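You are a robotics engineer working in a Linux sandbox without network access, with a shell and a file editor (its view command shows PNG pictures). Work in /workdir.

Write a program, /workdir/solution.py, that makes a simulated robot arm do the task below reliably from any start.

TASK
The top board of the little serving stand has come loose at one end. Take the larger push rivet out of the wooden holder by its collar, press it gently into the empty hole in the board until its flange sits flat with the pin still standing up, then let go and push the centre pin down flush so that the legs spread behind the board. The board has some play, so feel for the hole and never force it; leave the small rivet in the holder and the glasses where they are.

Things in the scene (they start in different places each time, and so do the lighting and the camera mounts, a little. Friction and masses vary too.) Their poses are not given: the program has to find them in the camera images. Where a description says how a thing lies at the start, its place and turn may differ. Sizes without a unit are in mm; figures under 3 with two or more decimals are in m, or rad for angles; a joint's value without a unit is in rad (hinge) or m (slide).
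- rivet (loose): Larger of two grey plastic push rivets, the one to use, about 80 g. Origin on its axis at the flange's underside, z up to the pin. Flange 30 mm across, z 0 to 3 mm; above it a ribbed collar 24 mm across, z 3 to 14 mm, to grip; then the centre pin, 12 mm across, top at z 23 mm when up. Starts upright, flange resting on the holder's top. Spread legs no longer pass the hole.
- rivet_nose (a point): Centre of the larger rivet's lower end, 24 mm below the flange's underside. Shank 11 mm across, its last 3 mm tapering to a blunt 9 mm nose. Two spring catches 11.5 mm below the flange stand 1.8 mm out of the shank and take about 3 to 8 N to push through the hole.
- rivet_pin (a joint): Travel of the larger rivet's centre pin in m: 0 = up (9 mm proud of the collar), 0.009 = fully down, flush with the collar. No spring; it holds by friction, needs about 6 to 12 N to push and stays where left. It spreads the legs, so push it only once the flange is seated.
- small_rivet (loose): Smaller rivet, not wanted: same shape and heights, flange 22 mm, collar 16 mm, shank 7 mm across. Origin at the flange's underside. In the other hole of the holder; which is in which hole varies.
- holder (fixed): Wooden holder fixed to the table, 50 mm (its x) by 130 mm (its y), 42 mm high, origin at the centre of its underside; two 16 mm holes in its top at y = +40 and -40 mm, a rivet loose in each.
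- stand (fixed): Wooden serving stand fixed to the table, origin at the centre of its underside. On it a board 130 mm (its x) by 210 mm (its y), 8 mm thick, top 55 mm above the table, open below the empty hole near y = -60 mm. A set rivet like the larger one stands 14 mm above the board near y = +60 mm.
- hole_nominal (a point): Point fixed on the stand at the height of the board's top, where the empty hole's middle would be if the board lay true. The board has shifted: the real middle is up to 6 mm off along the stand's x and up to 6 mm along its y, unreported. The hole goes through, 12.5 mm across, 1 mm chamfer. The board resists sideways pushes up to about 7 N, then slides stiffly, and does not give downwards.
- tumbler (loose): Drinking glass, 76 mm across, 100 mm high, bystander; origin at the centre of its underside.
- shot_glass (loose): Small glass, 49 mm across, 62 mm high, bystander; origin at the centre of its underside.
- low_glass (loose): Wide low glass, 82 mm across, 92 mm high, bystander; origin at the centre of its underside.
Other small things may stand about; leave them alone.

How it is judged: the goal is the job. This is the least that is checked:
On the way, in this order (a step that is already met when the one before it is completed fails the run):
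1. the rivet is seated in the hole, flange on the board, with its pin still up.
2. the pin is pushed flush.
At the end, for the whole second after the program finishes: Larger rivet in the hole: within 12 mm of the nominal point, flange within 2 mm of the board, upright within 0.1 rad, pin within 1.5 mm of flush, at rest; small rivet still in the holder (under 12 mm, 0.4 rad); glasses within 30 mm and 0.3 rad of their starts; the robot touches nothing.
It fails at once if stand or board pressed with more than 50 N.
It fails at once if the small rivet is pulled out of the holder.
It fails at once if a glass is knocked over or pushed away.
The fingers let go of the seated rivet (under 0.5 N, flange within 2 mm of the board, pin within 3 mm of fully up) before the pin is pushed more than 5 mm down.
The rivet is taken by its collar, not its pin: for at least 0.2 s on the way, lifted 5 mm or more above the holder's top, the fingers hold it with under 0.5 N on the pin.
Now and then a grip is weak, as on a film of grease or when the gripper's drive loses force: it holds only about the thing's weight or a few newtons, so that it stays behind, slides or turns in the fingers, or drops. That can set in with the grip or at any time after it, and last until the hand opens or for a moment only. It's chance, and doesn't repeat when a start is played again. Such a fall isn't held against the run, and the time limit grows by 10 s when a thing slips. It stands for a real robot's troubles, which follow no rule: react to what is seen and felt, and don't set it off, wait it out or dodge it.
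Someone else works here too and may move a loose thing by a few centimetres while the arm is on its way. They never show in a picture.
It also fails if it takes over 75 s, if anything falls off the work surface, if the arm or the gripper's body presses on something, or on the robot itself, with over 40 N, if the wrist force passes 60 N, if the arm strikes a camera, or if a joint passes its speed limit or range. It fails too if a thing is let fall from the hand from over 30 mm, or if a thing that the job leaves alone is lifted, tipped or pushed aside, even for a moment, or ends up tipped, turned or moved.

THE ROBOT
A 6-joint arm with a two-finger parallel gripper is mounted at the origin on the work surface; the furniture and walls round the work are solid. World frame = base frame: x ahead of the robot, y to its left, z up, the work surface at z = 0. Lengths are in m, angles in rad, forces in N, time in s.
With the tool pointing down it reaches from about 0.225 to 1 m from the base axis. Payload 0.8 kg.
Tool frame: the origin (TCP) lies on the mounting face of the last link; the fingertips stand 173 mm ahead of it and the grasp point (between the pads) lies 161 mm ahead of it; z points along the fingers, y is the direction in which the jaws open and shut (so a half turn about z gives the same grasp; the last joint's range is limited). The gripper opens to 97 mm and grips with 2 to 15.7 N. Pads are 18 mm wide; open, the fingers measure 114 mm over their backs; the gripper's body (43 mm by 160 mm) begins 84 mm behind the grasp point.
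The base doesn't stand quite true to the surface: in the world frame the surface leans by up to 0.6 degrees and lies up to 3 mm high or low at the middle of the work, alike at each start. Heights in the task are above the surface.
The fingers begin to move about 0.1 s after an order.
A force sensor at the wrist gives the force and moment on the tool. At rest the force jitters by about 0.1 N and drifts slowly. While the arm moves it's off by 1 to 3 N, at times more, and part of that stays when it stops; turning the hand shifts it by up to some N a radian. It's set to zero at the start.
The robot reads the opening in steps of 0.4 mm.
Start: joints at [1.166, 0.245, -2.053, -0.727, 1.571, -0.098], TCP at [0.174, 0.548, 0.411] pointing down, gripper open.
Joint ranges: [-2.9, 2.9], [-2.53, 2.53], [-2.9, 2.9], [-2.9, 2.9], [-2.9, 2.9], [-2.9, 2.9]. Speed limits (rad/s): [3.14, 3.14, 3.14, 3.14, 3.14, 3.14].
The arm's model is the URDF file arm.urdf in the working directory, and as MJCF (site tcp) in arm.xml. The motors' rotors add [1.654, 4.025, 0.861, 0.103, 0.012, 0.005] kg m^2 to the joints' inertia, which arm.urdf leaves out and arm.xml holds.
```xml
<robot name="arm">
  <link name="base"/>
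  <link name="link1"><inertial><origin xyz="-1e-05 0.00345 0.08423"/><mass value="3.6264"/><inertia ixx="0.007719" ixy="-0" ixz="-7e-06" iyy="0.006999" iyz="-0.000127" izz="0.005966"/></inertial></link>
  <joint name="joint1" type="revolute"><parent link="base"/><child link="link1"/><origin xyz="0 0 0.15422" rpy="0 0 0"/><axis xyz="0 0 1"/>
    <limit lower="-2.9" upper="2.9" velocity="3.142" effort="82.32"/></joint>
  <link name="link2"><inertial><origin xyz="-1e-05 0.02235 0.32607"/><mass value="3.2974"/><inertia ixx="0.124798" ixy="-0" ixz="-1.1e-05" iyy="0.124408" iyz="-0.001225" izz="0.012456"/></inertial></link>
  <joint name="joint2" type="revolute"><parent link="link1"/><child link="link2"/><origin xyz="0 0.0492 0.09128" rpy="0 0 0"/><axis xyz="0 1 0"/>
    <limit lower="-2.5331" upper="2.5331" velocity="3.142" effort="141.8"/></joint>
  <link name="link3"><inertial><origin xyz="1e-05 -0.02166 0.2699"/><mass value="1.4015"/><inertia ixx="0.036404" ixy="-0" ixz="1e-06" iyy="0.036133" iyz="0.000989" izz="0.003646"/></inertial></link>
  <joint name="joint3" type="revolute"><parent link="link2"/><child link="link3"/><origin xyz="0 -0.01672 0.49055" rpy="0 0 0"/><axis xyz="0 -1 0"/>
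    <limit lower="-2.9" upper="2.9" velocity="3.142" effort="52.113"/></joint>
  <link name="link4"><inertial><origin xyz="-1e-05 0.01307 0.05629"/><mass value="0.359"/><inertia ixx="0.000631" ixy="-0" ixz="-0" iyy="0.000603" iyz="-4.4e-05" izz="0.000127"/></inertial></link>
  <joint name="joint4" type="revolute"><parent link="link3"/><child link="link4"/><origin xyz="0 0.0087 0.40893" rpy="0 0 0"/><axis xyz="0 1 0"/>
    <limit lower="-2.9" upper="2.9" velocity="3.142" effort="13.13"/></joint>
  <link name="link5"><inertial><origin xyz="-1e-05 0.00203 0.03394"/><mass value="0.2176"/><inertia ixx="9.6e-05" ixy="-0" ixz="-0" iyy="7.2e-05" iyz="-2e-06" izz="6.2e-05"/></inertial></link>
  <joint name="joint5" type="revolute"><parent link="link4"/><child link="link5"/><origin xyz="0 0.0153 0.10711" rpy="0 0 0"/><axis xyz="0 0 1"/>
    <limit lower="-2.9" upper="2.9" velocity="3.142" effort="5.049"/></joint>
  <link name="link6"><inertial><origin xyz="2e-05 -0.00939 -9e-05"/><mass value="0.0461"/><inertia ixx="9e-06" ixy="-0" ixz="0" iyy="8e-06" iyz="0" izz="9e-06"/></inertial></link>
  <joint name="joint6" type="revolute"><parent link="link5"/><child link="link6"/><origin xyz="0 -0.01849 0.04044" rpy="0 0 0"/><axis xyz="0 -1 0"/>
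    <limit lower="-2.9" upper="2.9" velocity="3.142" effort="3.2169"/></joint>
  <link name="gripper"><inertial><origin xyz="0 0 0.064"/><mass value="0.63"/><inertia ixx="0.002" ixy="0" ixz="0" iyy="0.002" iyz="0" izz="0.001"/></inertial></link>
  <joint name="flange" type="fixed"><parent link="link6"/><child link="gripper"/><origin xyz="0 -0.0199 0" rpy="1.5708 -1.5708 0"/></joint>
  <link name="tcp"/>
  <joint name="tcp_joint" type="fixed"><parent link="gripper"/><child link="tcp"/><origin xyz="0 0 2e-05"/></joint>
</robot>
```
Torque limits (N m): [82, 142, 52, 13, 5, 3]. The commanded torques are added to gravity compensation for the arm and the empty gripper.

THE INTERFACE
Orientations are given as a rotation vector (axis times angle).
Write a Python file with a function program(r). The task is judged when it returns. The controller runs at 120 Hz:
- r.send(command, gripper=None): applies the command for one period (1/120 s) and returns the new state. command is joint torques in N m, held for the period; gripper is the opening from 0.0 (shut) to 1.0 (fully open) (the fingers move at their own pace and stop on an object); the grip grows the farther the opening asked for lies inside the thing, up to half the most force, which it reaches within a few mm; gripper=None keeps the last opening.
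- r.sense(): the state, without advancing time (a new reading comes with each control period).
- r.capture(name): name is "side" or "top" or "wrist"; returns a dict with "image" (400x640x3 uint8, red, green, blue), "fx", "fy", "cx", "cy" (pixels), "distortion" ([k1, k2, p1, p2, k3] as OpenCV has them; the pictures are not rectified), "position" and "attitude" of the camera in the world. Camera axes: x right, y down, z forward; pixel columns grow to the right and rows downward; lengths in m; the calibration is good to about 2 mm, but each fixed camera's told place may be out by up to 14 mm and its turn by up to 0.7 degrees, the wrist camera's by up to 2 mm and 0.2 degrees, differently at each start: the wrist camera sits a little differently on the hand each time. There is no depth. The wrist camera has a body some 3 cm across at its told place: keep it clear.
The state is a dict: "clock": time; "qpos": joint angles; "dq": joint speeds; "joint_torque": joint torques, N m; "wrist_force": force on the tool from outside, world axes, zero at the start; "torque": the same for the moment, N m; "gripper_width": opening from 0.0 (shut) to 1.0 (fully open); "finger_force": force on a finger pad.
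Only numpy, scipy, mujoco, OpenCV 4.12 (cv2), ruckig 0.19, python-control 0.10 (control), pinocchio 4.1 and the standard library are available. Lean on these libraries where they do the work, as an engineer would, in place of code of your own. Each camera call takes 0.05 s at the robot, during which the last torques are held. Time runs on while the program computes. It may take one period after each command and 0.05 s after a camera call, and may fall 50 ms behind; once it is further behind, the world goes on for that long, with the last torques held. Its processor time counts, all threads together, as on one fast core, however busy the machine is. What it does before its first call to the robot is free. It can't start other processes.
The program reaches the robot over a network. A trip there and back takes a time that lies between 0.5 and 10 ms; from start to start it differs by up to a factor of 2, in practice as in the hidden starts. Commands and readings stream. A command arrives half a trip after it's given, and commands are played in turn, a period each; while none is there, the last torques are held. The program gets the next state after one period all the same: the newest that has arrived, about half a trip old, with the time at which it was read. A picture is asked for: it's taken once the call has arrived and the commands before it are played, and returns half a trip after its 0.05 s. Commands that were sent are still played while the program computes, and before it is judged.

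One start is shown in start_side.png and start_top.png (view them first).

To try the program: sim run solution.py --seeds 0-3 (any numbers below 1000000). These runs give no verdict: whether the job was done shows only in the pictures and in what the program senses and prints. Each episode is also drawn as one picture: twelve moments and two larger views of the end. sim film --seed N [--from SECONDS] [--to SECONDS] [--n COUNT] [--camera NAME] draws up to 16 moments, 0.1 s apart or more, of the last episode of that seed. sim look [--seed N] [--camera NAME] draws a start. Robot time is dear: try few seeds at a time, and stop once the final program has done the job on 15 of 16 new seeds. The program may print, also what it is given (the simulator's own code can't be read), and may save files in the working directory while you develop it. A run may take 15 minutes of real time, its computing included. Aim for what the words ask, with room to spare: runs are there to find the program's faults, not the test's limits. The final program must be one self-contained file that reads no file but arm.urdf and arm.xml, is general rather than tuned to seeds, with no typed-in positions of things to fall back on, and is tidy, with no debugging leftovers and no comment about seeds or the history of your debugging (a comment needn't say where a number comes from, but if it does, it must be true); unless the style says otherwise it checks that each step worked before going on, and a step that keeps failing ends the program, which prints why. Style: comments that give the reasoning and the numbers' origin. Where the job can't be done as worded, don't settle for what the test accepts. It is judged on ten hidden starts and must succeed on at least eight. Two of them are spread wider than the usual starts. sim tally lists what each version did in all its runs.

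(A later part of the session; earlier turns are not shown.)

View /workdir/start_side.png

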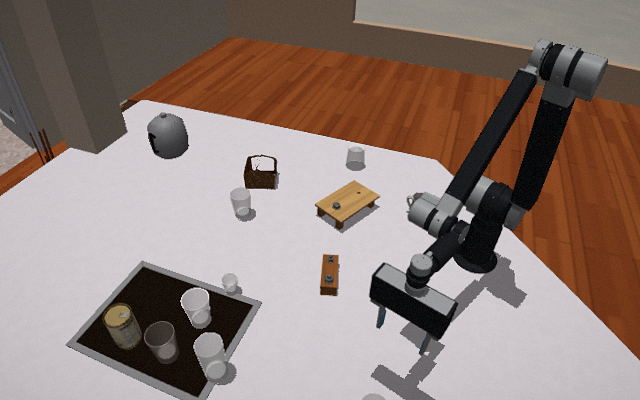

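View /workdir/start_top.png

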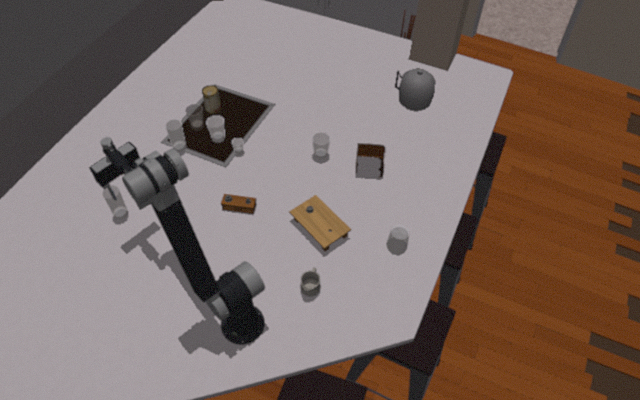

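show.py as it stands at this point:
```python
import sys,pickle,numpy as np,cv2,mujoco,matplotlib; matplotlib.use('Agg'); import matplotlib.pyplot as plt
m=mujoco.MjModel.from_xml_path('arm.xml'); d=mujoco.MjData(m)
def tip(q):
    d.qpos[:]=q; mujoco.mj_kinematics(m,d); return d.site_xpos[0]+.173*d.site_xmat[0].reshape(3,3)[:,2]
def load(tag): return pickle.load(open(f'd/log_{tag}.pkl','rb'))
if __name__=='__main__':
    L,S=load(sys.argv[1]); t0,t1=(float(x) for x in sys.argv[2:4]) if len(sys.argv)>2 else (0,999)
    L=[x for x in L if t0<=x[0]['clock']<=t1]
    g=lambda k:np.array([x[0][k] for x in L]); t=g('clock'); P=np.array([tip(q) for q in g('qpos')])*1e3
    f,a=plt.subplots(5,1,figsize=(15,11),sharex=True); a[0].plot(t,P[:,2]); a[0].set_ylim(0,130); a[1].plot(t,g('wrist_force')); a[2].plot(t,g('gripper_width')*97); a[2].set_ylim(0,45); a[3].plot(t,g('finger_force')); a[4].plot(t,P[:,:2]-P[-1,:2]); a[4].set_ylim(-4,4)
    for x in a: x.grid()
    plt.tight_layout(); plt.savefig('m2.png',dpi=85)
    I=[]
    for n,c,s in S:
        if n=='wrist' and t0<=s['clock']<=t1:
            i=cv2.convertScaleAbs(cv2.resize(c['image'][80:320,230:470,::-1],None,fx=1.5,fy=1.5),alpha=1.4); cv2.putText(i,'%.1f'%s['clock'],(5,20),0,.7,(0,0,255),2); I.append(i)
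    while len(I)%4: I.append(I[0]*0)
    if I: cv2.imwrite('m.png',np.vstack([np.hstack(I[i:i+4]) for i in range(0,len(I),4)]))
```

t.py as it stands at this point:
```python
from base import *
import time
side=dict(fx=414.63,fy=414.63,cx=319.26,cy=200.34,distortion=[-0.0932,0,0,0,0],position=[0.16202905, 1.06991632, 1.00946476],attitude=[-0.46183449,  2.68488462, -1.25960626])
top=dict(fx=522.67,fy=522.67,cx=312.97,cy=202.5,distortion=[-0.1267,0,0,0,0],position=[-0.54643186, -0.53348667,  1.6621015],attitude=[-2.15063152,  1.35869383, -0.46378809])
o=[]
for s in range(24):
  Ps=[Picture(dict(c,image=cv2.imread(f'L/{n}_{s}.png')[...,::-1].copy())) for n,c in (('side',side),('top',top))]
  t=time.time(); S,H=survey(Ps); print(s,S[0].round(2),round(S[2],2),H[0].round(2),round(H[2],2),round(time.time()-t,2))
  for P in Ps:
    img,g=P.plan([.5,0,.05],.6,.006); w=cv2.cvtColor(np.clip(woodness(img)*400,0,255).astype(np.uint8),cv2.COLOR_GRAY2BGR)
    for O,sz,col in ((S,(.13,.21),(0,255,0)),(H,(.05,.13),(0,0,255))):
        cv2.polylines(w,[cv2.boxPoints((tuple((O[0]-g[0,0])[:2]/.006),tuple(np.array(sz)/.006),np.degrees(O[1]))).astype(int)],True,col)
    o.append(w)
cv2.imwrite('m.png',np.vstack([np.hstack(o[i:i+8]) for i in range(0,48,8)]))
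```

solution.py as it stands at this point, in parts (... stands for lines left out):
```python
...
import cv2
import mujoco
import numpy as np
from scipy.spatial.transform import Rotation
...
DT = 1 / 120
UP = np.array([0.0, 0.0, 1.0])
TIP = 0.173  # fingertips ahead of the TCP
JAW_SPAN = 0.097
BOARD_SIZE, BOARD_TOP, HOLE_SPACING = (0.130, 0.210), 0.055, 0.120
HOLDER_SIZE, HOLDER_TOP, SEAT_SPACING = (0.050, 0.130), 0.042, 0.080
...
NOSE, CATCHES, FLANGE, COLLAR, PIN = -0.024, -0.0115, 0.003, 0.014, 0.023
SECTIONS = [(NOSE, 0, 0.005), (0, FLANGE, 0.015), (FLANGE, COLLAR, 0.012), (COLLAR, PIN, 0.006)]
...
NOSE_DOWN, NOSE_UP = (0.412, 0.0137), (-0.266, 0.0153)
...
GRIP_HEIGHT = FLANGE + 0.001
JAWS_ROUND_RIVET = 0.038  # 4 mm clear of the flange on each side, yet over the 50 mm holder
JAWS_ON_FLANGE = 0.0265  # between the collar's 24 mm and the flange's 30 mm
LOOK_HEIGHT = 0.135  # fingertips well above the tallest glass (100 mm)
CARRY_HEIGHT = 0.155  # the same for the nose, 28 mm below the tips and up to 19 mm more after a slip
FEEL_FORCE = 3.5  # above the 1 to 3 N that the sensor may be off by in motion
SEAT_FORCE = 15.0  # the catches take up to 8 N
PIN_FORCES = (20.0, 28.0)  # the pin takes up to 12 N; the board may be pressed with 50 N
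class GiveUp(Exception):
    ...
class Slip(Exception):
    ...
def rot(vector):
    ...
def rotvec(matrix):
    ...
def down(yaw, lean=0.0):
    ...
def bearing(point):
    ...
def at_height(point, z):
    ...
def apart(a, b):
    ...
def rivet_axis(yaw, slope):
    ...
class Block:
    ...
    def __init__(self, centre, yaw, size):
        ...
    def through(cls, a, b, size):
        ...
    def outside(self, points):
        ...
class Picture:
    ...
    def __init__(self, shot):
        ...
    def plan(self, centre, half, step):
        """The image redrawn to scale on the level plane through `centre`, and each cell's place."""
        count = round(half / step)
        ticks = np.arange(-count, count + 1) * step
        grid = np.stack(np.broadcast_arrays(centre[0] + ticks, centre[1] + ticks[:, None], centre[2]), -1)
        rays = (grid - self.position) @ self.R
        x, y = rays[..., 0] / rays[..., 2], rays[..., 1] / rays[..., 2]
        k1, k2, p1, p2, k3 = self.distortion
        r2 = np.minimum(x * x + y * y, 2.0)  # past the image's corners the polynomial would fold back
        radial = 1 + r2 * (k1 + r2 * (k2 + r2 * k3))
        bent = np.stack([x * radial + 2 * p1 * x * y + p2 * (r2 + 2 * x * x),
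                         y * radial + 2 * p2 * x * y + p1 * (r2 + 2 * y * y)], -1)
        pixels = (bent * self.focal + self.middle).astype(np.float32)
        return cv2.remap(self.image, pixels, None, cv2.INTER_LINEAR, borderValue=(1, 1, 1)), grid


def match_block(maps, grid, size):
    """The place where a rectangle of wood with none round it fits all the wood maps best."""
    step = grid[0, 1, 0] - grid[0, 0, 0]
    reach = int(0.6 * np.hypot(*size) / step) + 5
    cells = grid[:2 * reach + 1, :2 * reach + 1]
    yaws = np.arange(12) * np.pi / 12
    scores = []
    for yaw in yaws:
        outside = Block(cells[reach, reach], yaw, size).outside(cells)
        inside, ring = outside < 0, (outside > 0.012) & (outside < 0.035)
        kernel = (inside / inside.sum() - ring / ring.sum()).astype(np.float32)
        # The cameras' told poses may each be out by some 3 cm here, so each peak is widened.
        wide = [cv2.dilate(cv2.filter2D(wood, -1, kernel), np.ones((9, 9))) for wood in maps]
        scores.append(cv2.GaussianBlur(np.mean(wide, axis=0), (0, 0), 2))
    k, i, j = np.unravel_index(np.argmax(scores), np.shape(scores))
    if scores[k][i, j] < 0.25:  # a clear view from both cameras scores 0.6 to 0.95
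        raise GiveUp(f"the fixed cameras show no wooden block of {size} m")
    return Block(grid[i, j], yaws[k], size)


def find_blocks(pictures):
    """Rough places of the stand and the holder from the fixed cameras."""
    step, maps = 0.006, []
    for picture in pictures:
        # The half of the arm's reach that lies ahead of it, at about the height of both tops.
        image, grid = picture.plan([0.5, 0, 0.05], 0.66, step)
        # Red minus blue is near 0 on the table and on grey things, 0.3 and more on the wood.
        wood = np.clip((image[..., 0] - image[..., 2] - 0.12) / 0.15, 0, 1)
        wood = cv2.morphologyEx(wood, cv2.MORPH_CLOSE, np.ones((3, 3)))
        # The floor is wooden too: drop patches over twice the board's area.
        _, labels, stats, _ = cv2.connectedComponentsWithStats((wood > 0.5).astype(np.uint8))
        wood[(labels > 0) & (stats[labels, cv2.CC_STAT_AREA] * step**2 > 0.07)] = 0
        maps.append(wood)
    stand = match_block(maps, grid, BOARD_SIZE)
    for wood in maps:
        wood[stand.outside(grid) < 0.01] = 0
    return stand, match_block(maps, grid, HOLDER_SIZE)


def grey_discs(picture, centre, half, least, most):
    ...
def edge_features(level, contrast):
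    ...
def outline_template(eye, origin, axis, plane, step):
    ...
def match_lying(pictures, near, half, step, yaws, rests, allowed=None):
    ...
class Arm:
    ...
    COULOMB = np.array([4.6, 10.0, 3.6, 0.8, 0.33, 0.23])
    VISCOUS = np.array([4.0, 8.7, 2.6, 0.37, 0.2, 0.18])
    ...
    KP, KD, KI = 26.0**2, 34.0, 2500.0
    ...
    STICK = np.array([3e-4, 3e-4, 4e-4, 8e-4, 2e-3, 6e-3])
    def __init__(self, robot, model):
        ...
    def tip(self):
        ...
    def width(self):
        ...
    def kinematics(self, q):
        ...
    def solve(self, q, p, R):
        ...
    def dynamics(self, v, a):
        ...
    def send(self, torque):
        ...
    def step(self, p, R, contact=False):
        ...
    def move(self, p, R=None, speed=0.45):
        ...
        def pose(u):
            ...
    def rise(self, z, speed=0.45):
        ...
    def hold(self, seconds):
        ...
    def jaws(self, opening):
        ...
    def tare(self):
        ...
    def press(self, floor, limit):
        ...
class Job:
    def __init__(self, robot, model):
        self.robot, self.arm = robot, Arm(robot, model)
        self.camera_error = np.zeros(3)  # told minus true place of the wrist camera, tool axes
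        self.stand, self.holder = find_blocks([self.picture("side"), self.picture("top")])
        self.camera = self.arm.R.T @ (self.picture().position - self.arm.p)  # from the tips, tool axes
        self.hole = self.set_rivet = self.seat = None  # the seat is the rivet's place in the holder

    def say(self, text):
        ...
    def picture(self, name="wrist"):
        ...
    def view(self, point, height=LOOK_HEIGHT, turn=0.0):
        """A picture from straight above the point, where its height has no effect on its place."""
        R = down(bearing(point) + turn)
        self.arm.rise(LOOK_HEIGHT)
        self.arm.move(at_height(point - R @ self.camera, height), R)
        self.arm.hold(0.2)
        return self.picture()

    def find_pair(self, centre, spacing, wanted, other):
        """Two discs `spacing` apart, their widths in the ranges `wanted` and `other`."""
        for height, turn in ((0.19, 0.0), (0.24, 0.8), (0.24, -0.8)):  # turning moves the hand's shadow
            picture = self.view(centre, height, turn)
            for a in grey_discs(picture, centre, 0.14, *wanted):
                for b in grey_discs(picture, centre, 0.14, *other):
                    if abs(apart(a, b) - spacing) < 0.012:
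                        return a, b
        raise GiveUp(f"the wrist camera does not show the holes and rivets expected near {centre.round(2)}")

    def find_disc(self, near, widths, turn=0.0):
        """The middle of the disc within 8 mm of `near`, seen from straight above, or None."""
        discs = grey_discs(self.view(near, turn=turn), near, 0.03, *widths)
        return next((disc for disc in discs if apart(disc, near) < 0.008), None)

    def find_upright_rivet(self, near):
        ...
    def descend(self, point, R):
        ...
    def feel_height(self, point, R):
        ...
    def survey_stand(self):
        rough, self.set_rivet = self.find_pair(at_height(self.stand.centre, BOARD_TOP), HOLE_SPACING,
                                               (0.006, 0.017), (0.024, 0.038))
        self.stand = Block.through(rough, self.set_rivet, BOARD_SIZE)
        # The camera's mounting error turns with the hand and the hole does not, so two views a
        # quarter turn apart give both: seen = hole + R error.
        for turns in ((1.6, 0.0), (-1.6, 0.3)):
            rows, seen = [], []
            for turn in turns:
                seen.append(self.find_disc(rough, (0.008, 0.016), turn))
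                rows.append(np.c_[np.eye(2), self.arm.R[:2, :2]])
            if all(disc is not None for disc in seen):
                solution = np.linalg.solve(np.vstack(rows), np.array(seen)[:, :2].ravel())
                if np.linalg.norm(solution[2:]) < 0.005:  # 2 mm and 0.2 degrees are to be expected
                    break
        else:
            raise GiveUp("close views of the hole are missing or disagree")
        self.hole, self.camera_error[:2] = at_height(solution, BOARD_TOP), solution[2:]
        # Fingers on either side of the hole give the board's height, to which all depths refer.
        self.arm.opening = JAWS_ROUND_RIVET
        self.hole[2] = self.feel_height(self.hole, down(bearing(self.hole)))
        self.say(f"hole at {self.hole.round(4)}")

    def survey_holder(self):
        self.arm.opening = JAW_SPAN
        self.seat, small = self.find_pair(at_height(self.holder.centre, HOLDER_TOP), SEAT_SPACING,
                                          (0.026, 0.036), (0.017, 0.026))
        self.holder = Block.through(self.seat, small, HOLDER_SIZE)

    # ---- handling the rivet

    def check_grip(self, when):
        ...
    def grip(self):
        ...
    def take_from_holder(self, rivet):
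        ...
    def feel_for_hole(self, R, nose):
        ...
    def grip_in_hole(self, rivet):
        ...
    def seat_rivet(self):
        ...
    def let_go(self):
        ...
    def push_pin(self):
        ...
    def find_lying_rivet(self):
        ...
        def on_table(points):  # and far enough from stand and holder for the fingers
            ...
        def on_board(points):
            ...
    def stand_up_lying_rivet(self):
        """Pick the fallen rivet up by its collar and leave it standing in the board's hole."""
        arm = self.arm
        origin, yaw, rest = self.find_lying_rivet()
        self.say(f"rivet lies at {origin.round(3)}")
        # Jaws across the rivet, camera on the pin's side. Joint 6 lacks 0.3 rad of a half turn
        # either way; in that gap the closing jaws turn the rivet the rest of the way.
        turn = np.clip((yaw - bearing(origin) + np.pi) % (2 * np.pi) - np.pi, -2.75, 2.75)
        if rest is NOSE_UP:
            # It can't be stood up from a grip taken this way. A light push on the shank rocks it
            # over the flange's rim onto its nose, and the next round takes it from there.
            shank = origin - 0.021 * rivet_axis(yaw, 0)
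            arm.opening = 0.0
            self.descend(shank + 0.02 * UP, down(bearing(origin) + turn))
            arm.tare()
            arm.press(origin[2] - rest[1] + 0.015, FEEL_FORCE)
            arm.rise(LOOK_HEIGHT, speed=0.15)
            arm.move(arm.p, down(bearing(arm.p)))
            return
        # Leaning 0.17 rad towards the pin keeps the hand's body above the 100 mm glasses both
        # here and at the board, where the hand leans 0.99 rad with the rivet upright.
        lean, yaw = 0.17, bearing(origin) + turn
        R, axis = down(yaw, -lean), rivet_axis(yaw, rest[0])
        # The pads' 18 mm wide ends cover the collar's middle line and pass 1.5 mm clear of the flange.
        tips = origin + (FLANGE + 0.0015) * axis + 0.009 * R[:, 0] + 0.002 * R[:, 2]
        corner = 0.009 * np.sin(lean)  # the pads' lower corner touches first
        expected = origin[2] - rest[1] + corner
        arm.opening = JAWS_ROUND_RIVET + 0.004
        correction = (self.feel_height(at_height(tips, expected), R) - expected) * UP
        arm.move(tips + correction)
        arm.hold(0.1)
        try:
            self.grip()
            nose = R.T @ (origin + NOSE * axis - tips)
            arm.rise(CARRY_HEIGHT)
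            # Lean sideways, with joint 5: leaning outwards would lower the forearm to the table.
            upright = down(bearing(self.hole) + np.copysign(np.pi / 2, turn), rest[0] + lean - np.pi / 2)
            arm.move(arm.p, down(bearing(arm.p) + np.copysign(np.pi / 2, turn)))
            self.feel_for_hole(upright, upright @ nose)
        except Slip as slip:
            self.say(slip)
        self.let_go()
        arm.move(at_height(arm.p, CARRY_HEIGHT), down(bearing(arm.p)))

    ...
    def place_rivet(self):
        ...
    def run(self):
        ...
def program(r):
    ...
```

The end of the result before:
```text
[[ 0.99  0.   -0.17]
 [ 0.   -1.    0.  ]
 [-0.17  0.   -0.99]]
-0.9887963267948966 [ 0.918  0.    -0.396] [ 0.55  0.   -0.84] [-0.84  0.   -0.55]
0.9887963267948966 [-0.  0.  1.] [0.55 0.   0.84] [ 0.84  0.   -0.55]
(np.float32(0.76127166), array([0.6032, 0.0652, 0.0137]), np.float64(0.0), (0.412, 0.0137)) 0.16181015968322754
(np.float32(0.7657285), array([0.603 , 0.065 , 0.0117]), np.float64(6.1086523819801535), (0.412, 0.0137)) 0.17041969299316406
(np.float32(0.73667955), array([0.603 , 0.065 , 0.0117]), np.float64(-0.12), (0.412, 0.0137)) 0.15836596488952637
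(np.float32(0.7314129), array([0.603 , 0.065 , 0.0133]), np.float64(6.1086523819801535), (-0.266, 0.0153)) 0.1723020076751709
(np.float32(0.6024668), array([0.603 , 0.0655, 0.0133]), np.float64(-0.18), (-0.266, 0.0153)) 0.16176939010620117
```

```bash
cd /workdir; python - <<'E'
s=open('solution.py').read()
s=s.replace("rest[0] + lean - np.pi / 2)","np.pi / 2 - rest[0] - lean)")
s=s.replace("tips = origin + (FLANGE + 0.0015) * axis","tips = origin + (FLANGE + 0.0025) * axis")
s=s.replace("""    def survey_holder(self):
        self.arm.opening = JAW_SPAN
""","""    def survey_holder(self):
        self.arm.rise(LOOK_HEIGHT)
        self.arm.opening = JAW_SPAN  # wide open, the fingers hide least of the view
""")
open('solution.py','w').write(s)
E
cat > mk.py <<'E'
import sys
# usage: mk.py out [condition duration opening]  -- forces the jaws to `opening` once, when condition holds with the rivet in hand
s=open('solution.py').read()+open('wrap.py').read()
if len(sys.argv)>2:
    s+=f'''
_m=mujoco.MjModel.from_xml_path('arm.xml'); _d=mujoco.MjData(_m); _send=_Log.send
def _inj(s,t,g=None):
    if s.L:
        x=s.L[-1][0]; _d.qpos[:]=x['qpos']; mujoco.mj_kinematics(_m,_d); p=_d.site_xpos[0]-[0,0,.173]
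        held=x['finger_force']>7 and .2<x['gripper_width']<.27
        if held and not hasattr(s,'t0'): s.t0=x['clock']; s.p0=p.copy()
        if held and not hasattr(s,'t1'):
            T=x['clock']-s.t0; D=np.linalg.norm((p-s.p0)[:2]); z=p[2]; up=z-s.p0[2]
            if {sys.argv[2]}: s.t1=x['clock']; print('INJECT',s.t1,p)
        if hasattr(s,'t1') and x['clock']<s.t1+{sys.argv[3]}: g={sys.argv[4]}/97
    return _send(s,t,g)
_Log.send=_inj
'''
open(sys.argv[1],'w').write(s)
E
python mk.py inj.py "D>.03" .3 32; sim run inj.py --seeds 11 | tee out.txt
```

```text
seed 11: ran (17.83 s, 0.34 s of it while the program computed)
  peaks (forces smoothed over 0.04 s; joint_speed as a share of its limit): {'wrist_N': 4.87, 'joint_speed': 0.66}
  printed:
      9.8 s  hole at [ 0.5839 -0.1839  0.0543]
    Stopped: the wrist camera does not show the holes and rivets expected near [-0.01 -0.46  0.04].
    LOG 8291
seed 11 drawn, picture: /workdir/pics/film_15_11.png
1 run
```

```bash
cd /workdir; python - <<'E'
s=open('solution.py').read()
a=s.index("        # The floor is wooden too"); b=s.index("    stand = match_block(")
s=s[:a]+"""        # The floor is wooden too: keep what lies within the outline of the pale table top.
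        pale = ((image.min(2) > 0.75) & (wood == 0)).astype(np.uint8)
        pale = cv2.morphologyEx(pale, cv2.MORPH_OPEN, np.ones((5, 5)))
        patches = cv2.findContours(pale, cv2.RETR_EXTERNAL, cv2.CHAIN_APPROX_SIMPLE)[0]
        if not patches:
            raise GiveUp("a fixed camera does not show the table")
        table = cv2.fillConvexPoly(np.zeros_like(pale), cv2.convexHull(max(patches, key=cv2.contourArea)), 1)
        maps.append(wood * table)
"""+s[b:]
s=s.replace(", borderValue=(1, 1, 1))",")")
open('solution.py','w').write(s)
E
cat > t.py <<'E'
import solution as so, glob, show
from solution import *
side=dict(fx=414.63,fy=414.63,cx=319.26,cy=200.34,distortion=[-0.0932,0,0,0,0],position=[0.16202905, 1.06991632, 1.00946476],attitude=[-0.46183449,  2.68488462, -1.25960626])
top=dict(fx=522.67,fy=522.67,cx=312.97,cy=202.5,distortion=[-0.1267,0,0,0,0],position=[-0.54643186, -0.53348667,  1.6621015],attitude=[-2.15063152,  1.35869383, -0.46378809])
sets=[[dict(c,image=cv2.imread(f'L/{n}_{s}.png')[...,::-1].copy()) for n,c in (('side',side),('top',top))] for s in range(24)]
sets+=[[x[1] for x in show.load(f[6:10])[1][:2]] for f in sorted(glob.glob('d/log_*'))][:16]
mb=so.match_block; o=[]
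def spy(maps,grid,size):
    if size==BOARD_SIZE: o.append((np.dstack([maps[0],maps[1],maps[1]*0])*255).astype(np.uint8))
    B=mb(maps,grid,size); cv2.polylines(o[-1],[cv2.boxPoints((tuple((B.centre-grid[0,0])[:2]/.006),tuple(B.size/.006),np.degrees(B.yaw))).astype(int)],True,(0,0,255)); return B
so.match_block=spy
for S in sets: find_blocks([Picture(x) for x in S])
while len(o)%8: o.append(o[0]*0)
cv2.imwrite('m.png',np.vstack([np.hstack(o[i:i+8]) for i in range(0,len(o),8)]))
E
python t.py
```

View /workdir/m.png

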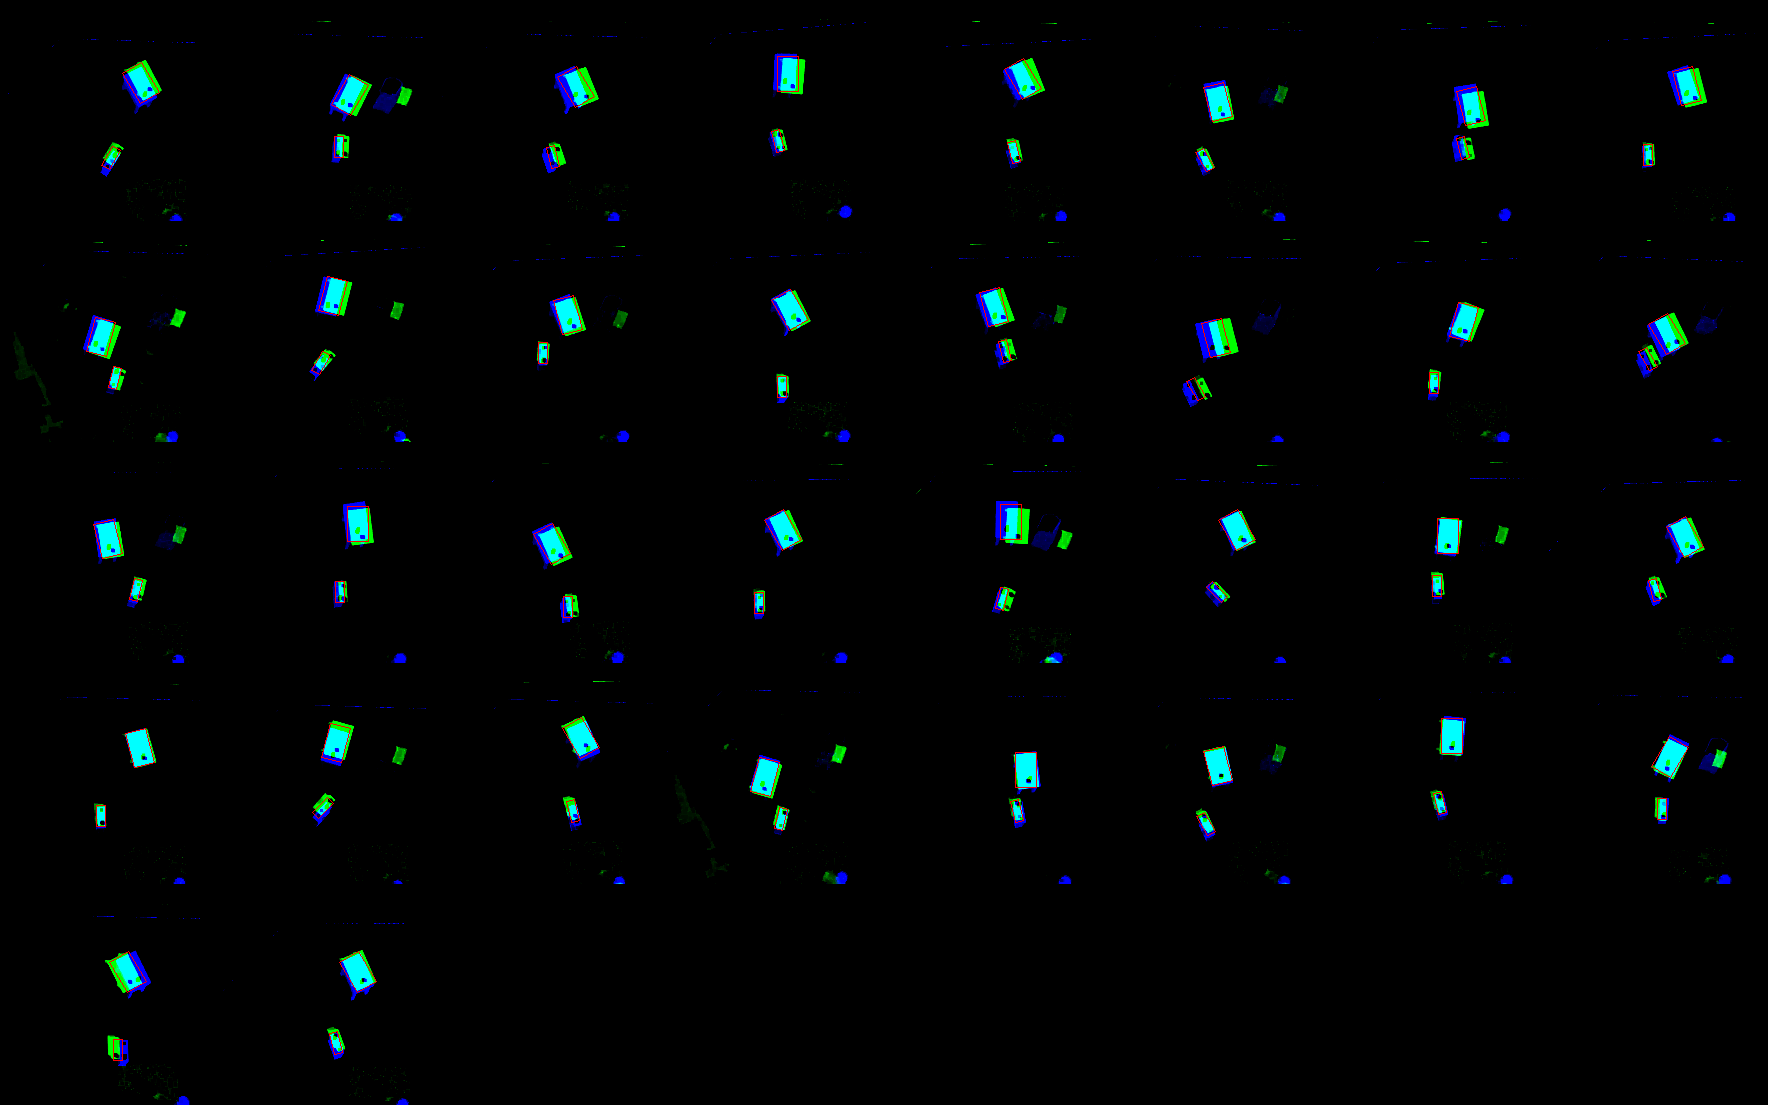

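```bash
cd /workdir; python - <<'E'
s=open('solution.py').read()
a=s.index("    k, i, j = np.unravel_index(np.argmax(scores)"); b=s.index("def find_blocks")
s=s[:a]+"""    radius = np.linalg.norm(grid[..., :2], axis=-1)
    scores = np.array(scores) * ((radius > 0.25) & (radius < 0.98))
    blocks = []
    # A clear view from both cameras scores 0.6 to 0.95, from one of them half that.
    while scores.max() > 0.25 and len(blocks) < 3:
        k, i, j = np.unravel_index(scores.argmax(), scores.shape)
        blocks.append(Block(grid[i, j], yaws[k], size))
        scores[:, blocks[-1].outside(grid) < 0.08] = 0
    if not blocks:
        raise GiveUp(f"the fixed cameras show no wooden block of {size} m within reach")
    return blocks


"""+s[b:]
s=s.replace('"""The place where a rectangle of wood with none round it fits all the wood maps best."""','"""Places where a rectangle of wood with none round it fits the wood maps, best first."""')
s=s.replace("np.ones((9, 9))","np.ones((11, 11))")
s=s.replace("""    stand = match_block(maps, grid, BOARD_SIZE)
""","""    stands = match_block(maps, grid, BOARD_SIZE)
""").replace("wood[stand.outside(grid) < 0.01] = 0\n    return stand,","wood[stands[0].outside(grid) < 0.015] = 0\n    return stands,")
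s=s.replace('"""Rough places of the stand and the holder from the fixed cameras."""','"""Likely places of the stand and of the holder, from the fixed cameras."""')
s=s.replace("self.stand, self.holder = find_blocks(","self.stand_guesses, self.holder_guesses = find_blocks(")
s=s.replace("        self.hole = self.set_rivet","        self.stand = self.holder = None\n        self.hole = self.set_rivet")
a=s.index("    def find_pair("); b=s.index("    def find_disc(")
s=s[:a]+'''    def find_pair(self, guesses, top, spacing, wanted, other):
        """Two discs `spacing` apart, their widths in the ranges `wanted` and `other`, on a guessed block."""
        for guess in guesses:
            centre = at_height(guess.centre, top)
            for height, turn in ((0.19, 0.0), (0.24, 0.8), (0.19, -0.8)):  # turning moves the hand's shadow
                picture = self.view(centre, height, turn)
                for a in grey_discs(picture, centre, 0.14, *wanted):
                    for b in grey_discs(picture, centre, 0.14, *other):
                        if abs(apart(a, b) - spacing) < 0.012:
                            return a, b
        raise GiveUp(f"the wrist camera finds no block with its two holes {1000 * spacing:.0f} mm apart")

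'''+s[b:]
s=s.replace("self.find_pair(at_height(self.stand.centre, BOARD_TOP), HOLE","self.find_pair(self.stand_guesses, BOARD_TOP, HOLE").replace("self.find_pair(at_height(self.holder.centre, HOLDER_TOP), SEAT","self.find_pair(self.holder_guesses, HOLDER_TOP, SEAT")
open('solution.py','w').write(s)
t=open('t.py').read(); t=t[:t.index('mb=so')]+"for S in sets: print([[tuple(map(float,b.centre[:2].round(2))) for b in x] for x in find_blocks([Picture(x) for x in S])])\n"; open('t.py','w').write(t)
E
python t.py; python mk.py inj.py "D>.03" .3 32; sim run inj.py --seeds 11 | tee out.txt
```

```text
[[(0.69, -0.16), (0.51, 0.29)], [(0.51, 0.29)]]
[[(0.61, -0.09), (0.55, 0.23)], [(0.55, 0.22), (0.91, -0.08)]]
[[(0.64, -0.14), (0.51, 0.28)], [(0.51, 0.28)]]
[[(0.59, -0.22)], [(0.53, 0.19)]]
[[(0.67, -0.19), (0.62, 0.26)], [(0.62, 0.25)]]
[[(0.52, -0.05), (0.44, 0.3)], [(0.44, 0.3)]]
[[(0.71, -0.02), (0.66, 0.25)], [(0.66, 0.23)]]
[[(0.68, -0.14)], [(0.45, 0.27)]]
[[(0.45, 0.04), (0.54, 0.31)], [(0.53, 0.28), (0.89, -0.09)]]
[[(0.51, -0.21), (0.45, 0.2)], [(0.44, 0.19)]]
[[(0.59, -0.1)], [(0.45, 0.13)]]
[[(0.6, -0.13), (0.57, 0.33)], [(0.55, 0.34)]]
[[(0.5, -0.14), (0.57, 0.13)], [(0.57, 0.12)]]
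[[(0.51, 0.04)], [(0.39, 0.35), (0.59, -0.01)]]
[[(0.67, -0.05), (0.48, 0.32)], [(0.49, 0.31)]]
[[(0.56, 0.02)], [(0.45, 0.17), (0.53, 0.1)]]
[[(0.49, -0.08), (0.66, 0.24)], [(0.66, 0.23), (0.9, -0.09)]]
[[(0.66, -0.17)], [(0.55, 0.24)]]
[[(0.5, -0.05), (0.6, 0.34)], [(0.6, 0.33)]]
[[(0.56, -0.13), (0.41, 0.31)], [(0.42, 0.31)]]
[[(0.6, -0.18), (0.55, 0.28)], [(0.55, 0.28), (0.9, -0.1), (0.72, -0.1)]]
[[(0.63, -0.13)], [(0.51, 0.24)]]
[[(0.57, -0.1), (0.51, 0.21)], [(0.51, 0.2), (0.89, -0.1)]]
[[(0.67, -0.09), (0.49, 0.23)], [(0.49, 0.23)]]
[[(0.68, -0.15)], [(0.45, 0.26)]]
[[(0.53, -0.18), (0.45, 0.22)], [(0.45, 0.21)]]
[[(0.67, -0.21), (0.62, 0.24)], [(0.63, 0.23)]]
[[(0.45, 0.02), (0.55, 0.29)], [(0.55, 0.28), (0.88, -0.1)]]
[[(0.69, -0.02), (0.64, 0.26)], [(0.64, 0.23)]]
[[(0.52, -0.04), (0.44, 0.31)], [(0.45, 0.31)]]
[[(0.6, -0.22), (0.52, 0.19)], [(0.52, 0.18)]]
[[(0.58, -0.1), (0.52, 0.22)], [(0.53, 0.22), (0.87, -0.07)]]
[[(0.61, -0.13), (0.55, 0.34)], [(0.55, 0.34)]]
[[(0.66, -0.13), (0.53, 0.29)], [(0.53, 0.29)]]
seed 11: ran (66.44 s, 2.44 s of it while the program computed)
  peaks (forces smoothed over 0.04 s; joint_speed as a share of its limit): {'wrist_N': 21.39, 'joint_speed': 0.66}
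  printed:
      9.8 s  hole at [ 0.5839 -0.1839  0.0543]
     17.2 s  rivet taken by its collar
    INJECT 18.25 [0.56795302 0.34182274 0.15482658]
     20.1 s  the rivet has fallen; looking for the rivet
    DBG coarse 0.83172876 [0.60424817 0.12882251 0.0126409 ]
    DBG fine 0.8389237 [0.60424817 0.12932251 0.0126409 ] 4.886921905584122 (0.412, 0.0137) [ 0.60424817  0.12882251 -0.0010591 ]
     24.2 s  rivet lies at [0.604 0.129 0.013]
     34.6 s  nose in the hole at try 1
    DBG coarse 0.78777313 [ 0.58193815 -0.19056647  0.06796104]
    DBG fine 0.8189781 [ 0.58143815 -0.19056647  0.06796104] 1.2217304763960306 (0.412, 0.0137) [ 0.58193815 -0.19056647  0.05426104]
     42.0 s  rivet lies at [ 0.581 -0.191  0.068]
     51.0 s  nose in the hole at try 1
     59.3 s  flange seated, tips 3.7 mm above the board
     64.8 s  pin pushed to -0.5 mm from flush
     65.0 s  done
    LOG 8291
seed 11 drawn, picture: /workdir/pics/film_16_11.png
1 run
```

```bash
cd /workdir; python show.py 8291 20 66; sim film --seed 11 --from 26 --to 38 --n 16 --camera side;  sim film --seed 11 --from 33 --to 36 --n 12 --camera wrist
```

View /workdir/m2.png

View /workdir/m.png

```text
picture: /workdir/pics/part_1_11.png
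picture: /workdir/pics/part_2_11.png
```

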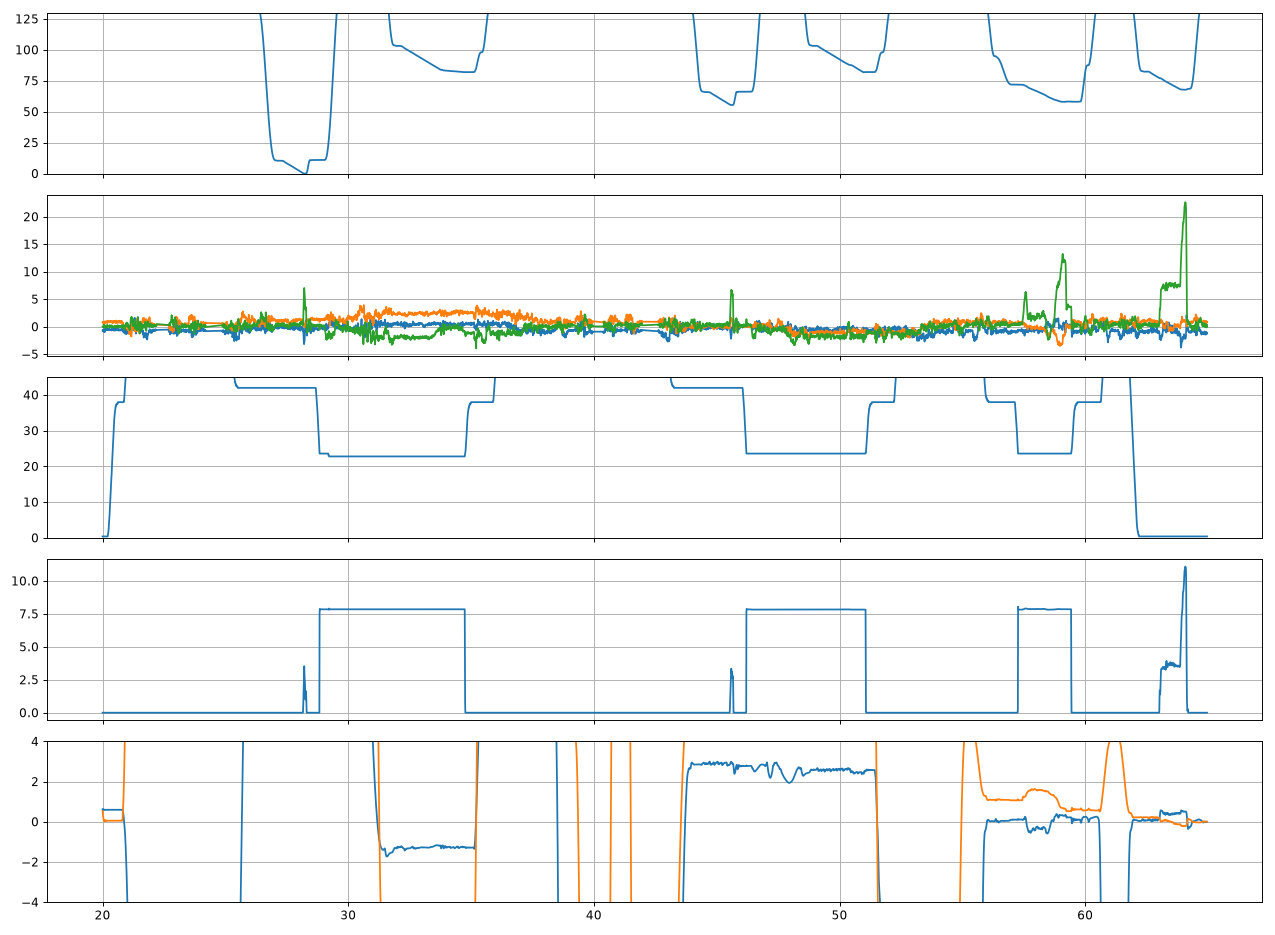

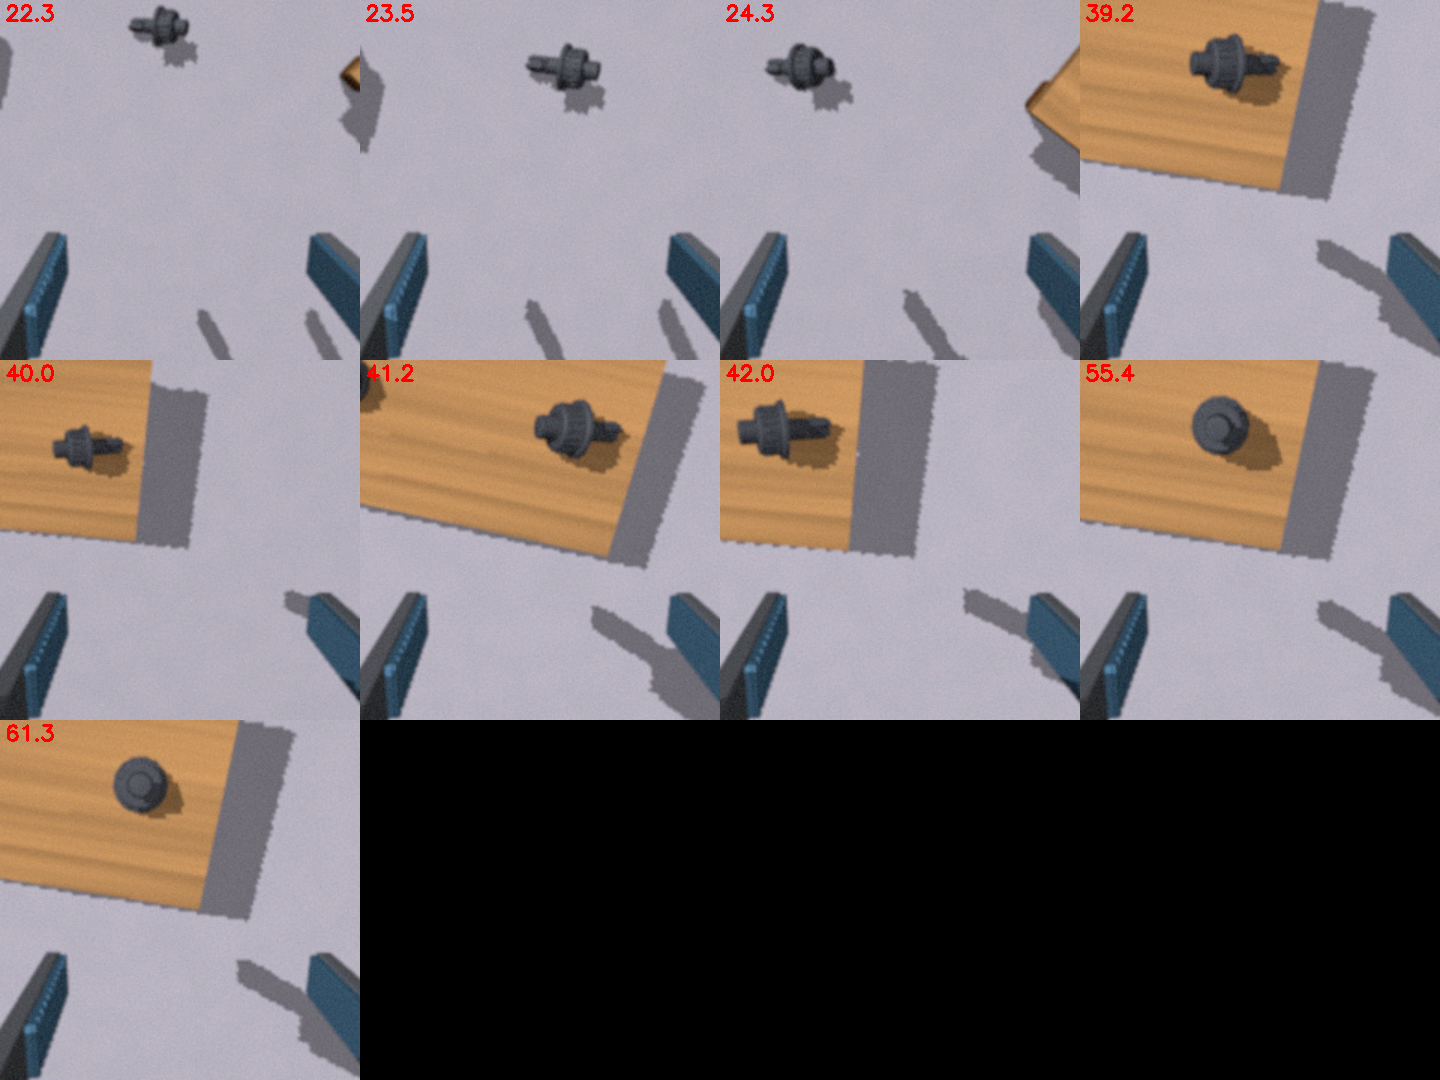

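```bash
cd /workdir; sim film --seed 11 --from 28.4 --to 35.4 --n 16 --camera wrist; sim film --seed 11 --from 45.7 --to 52 --n 8 --camera wrist
```

View /workdir/pics/part_3_11.png

View /workdir/pics/part_4_11.png

View /workdir/pics/part_1_11.png

```text
picture: /workdir/pics/part_3_11.png
picture: /workdir/pics/part_4_11.png
```

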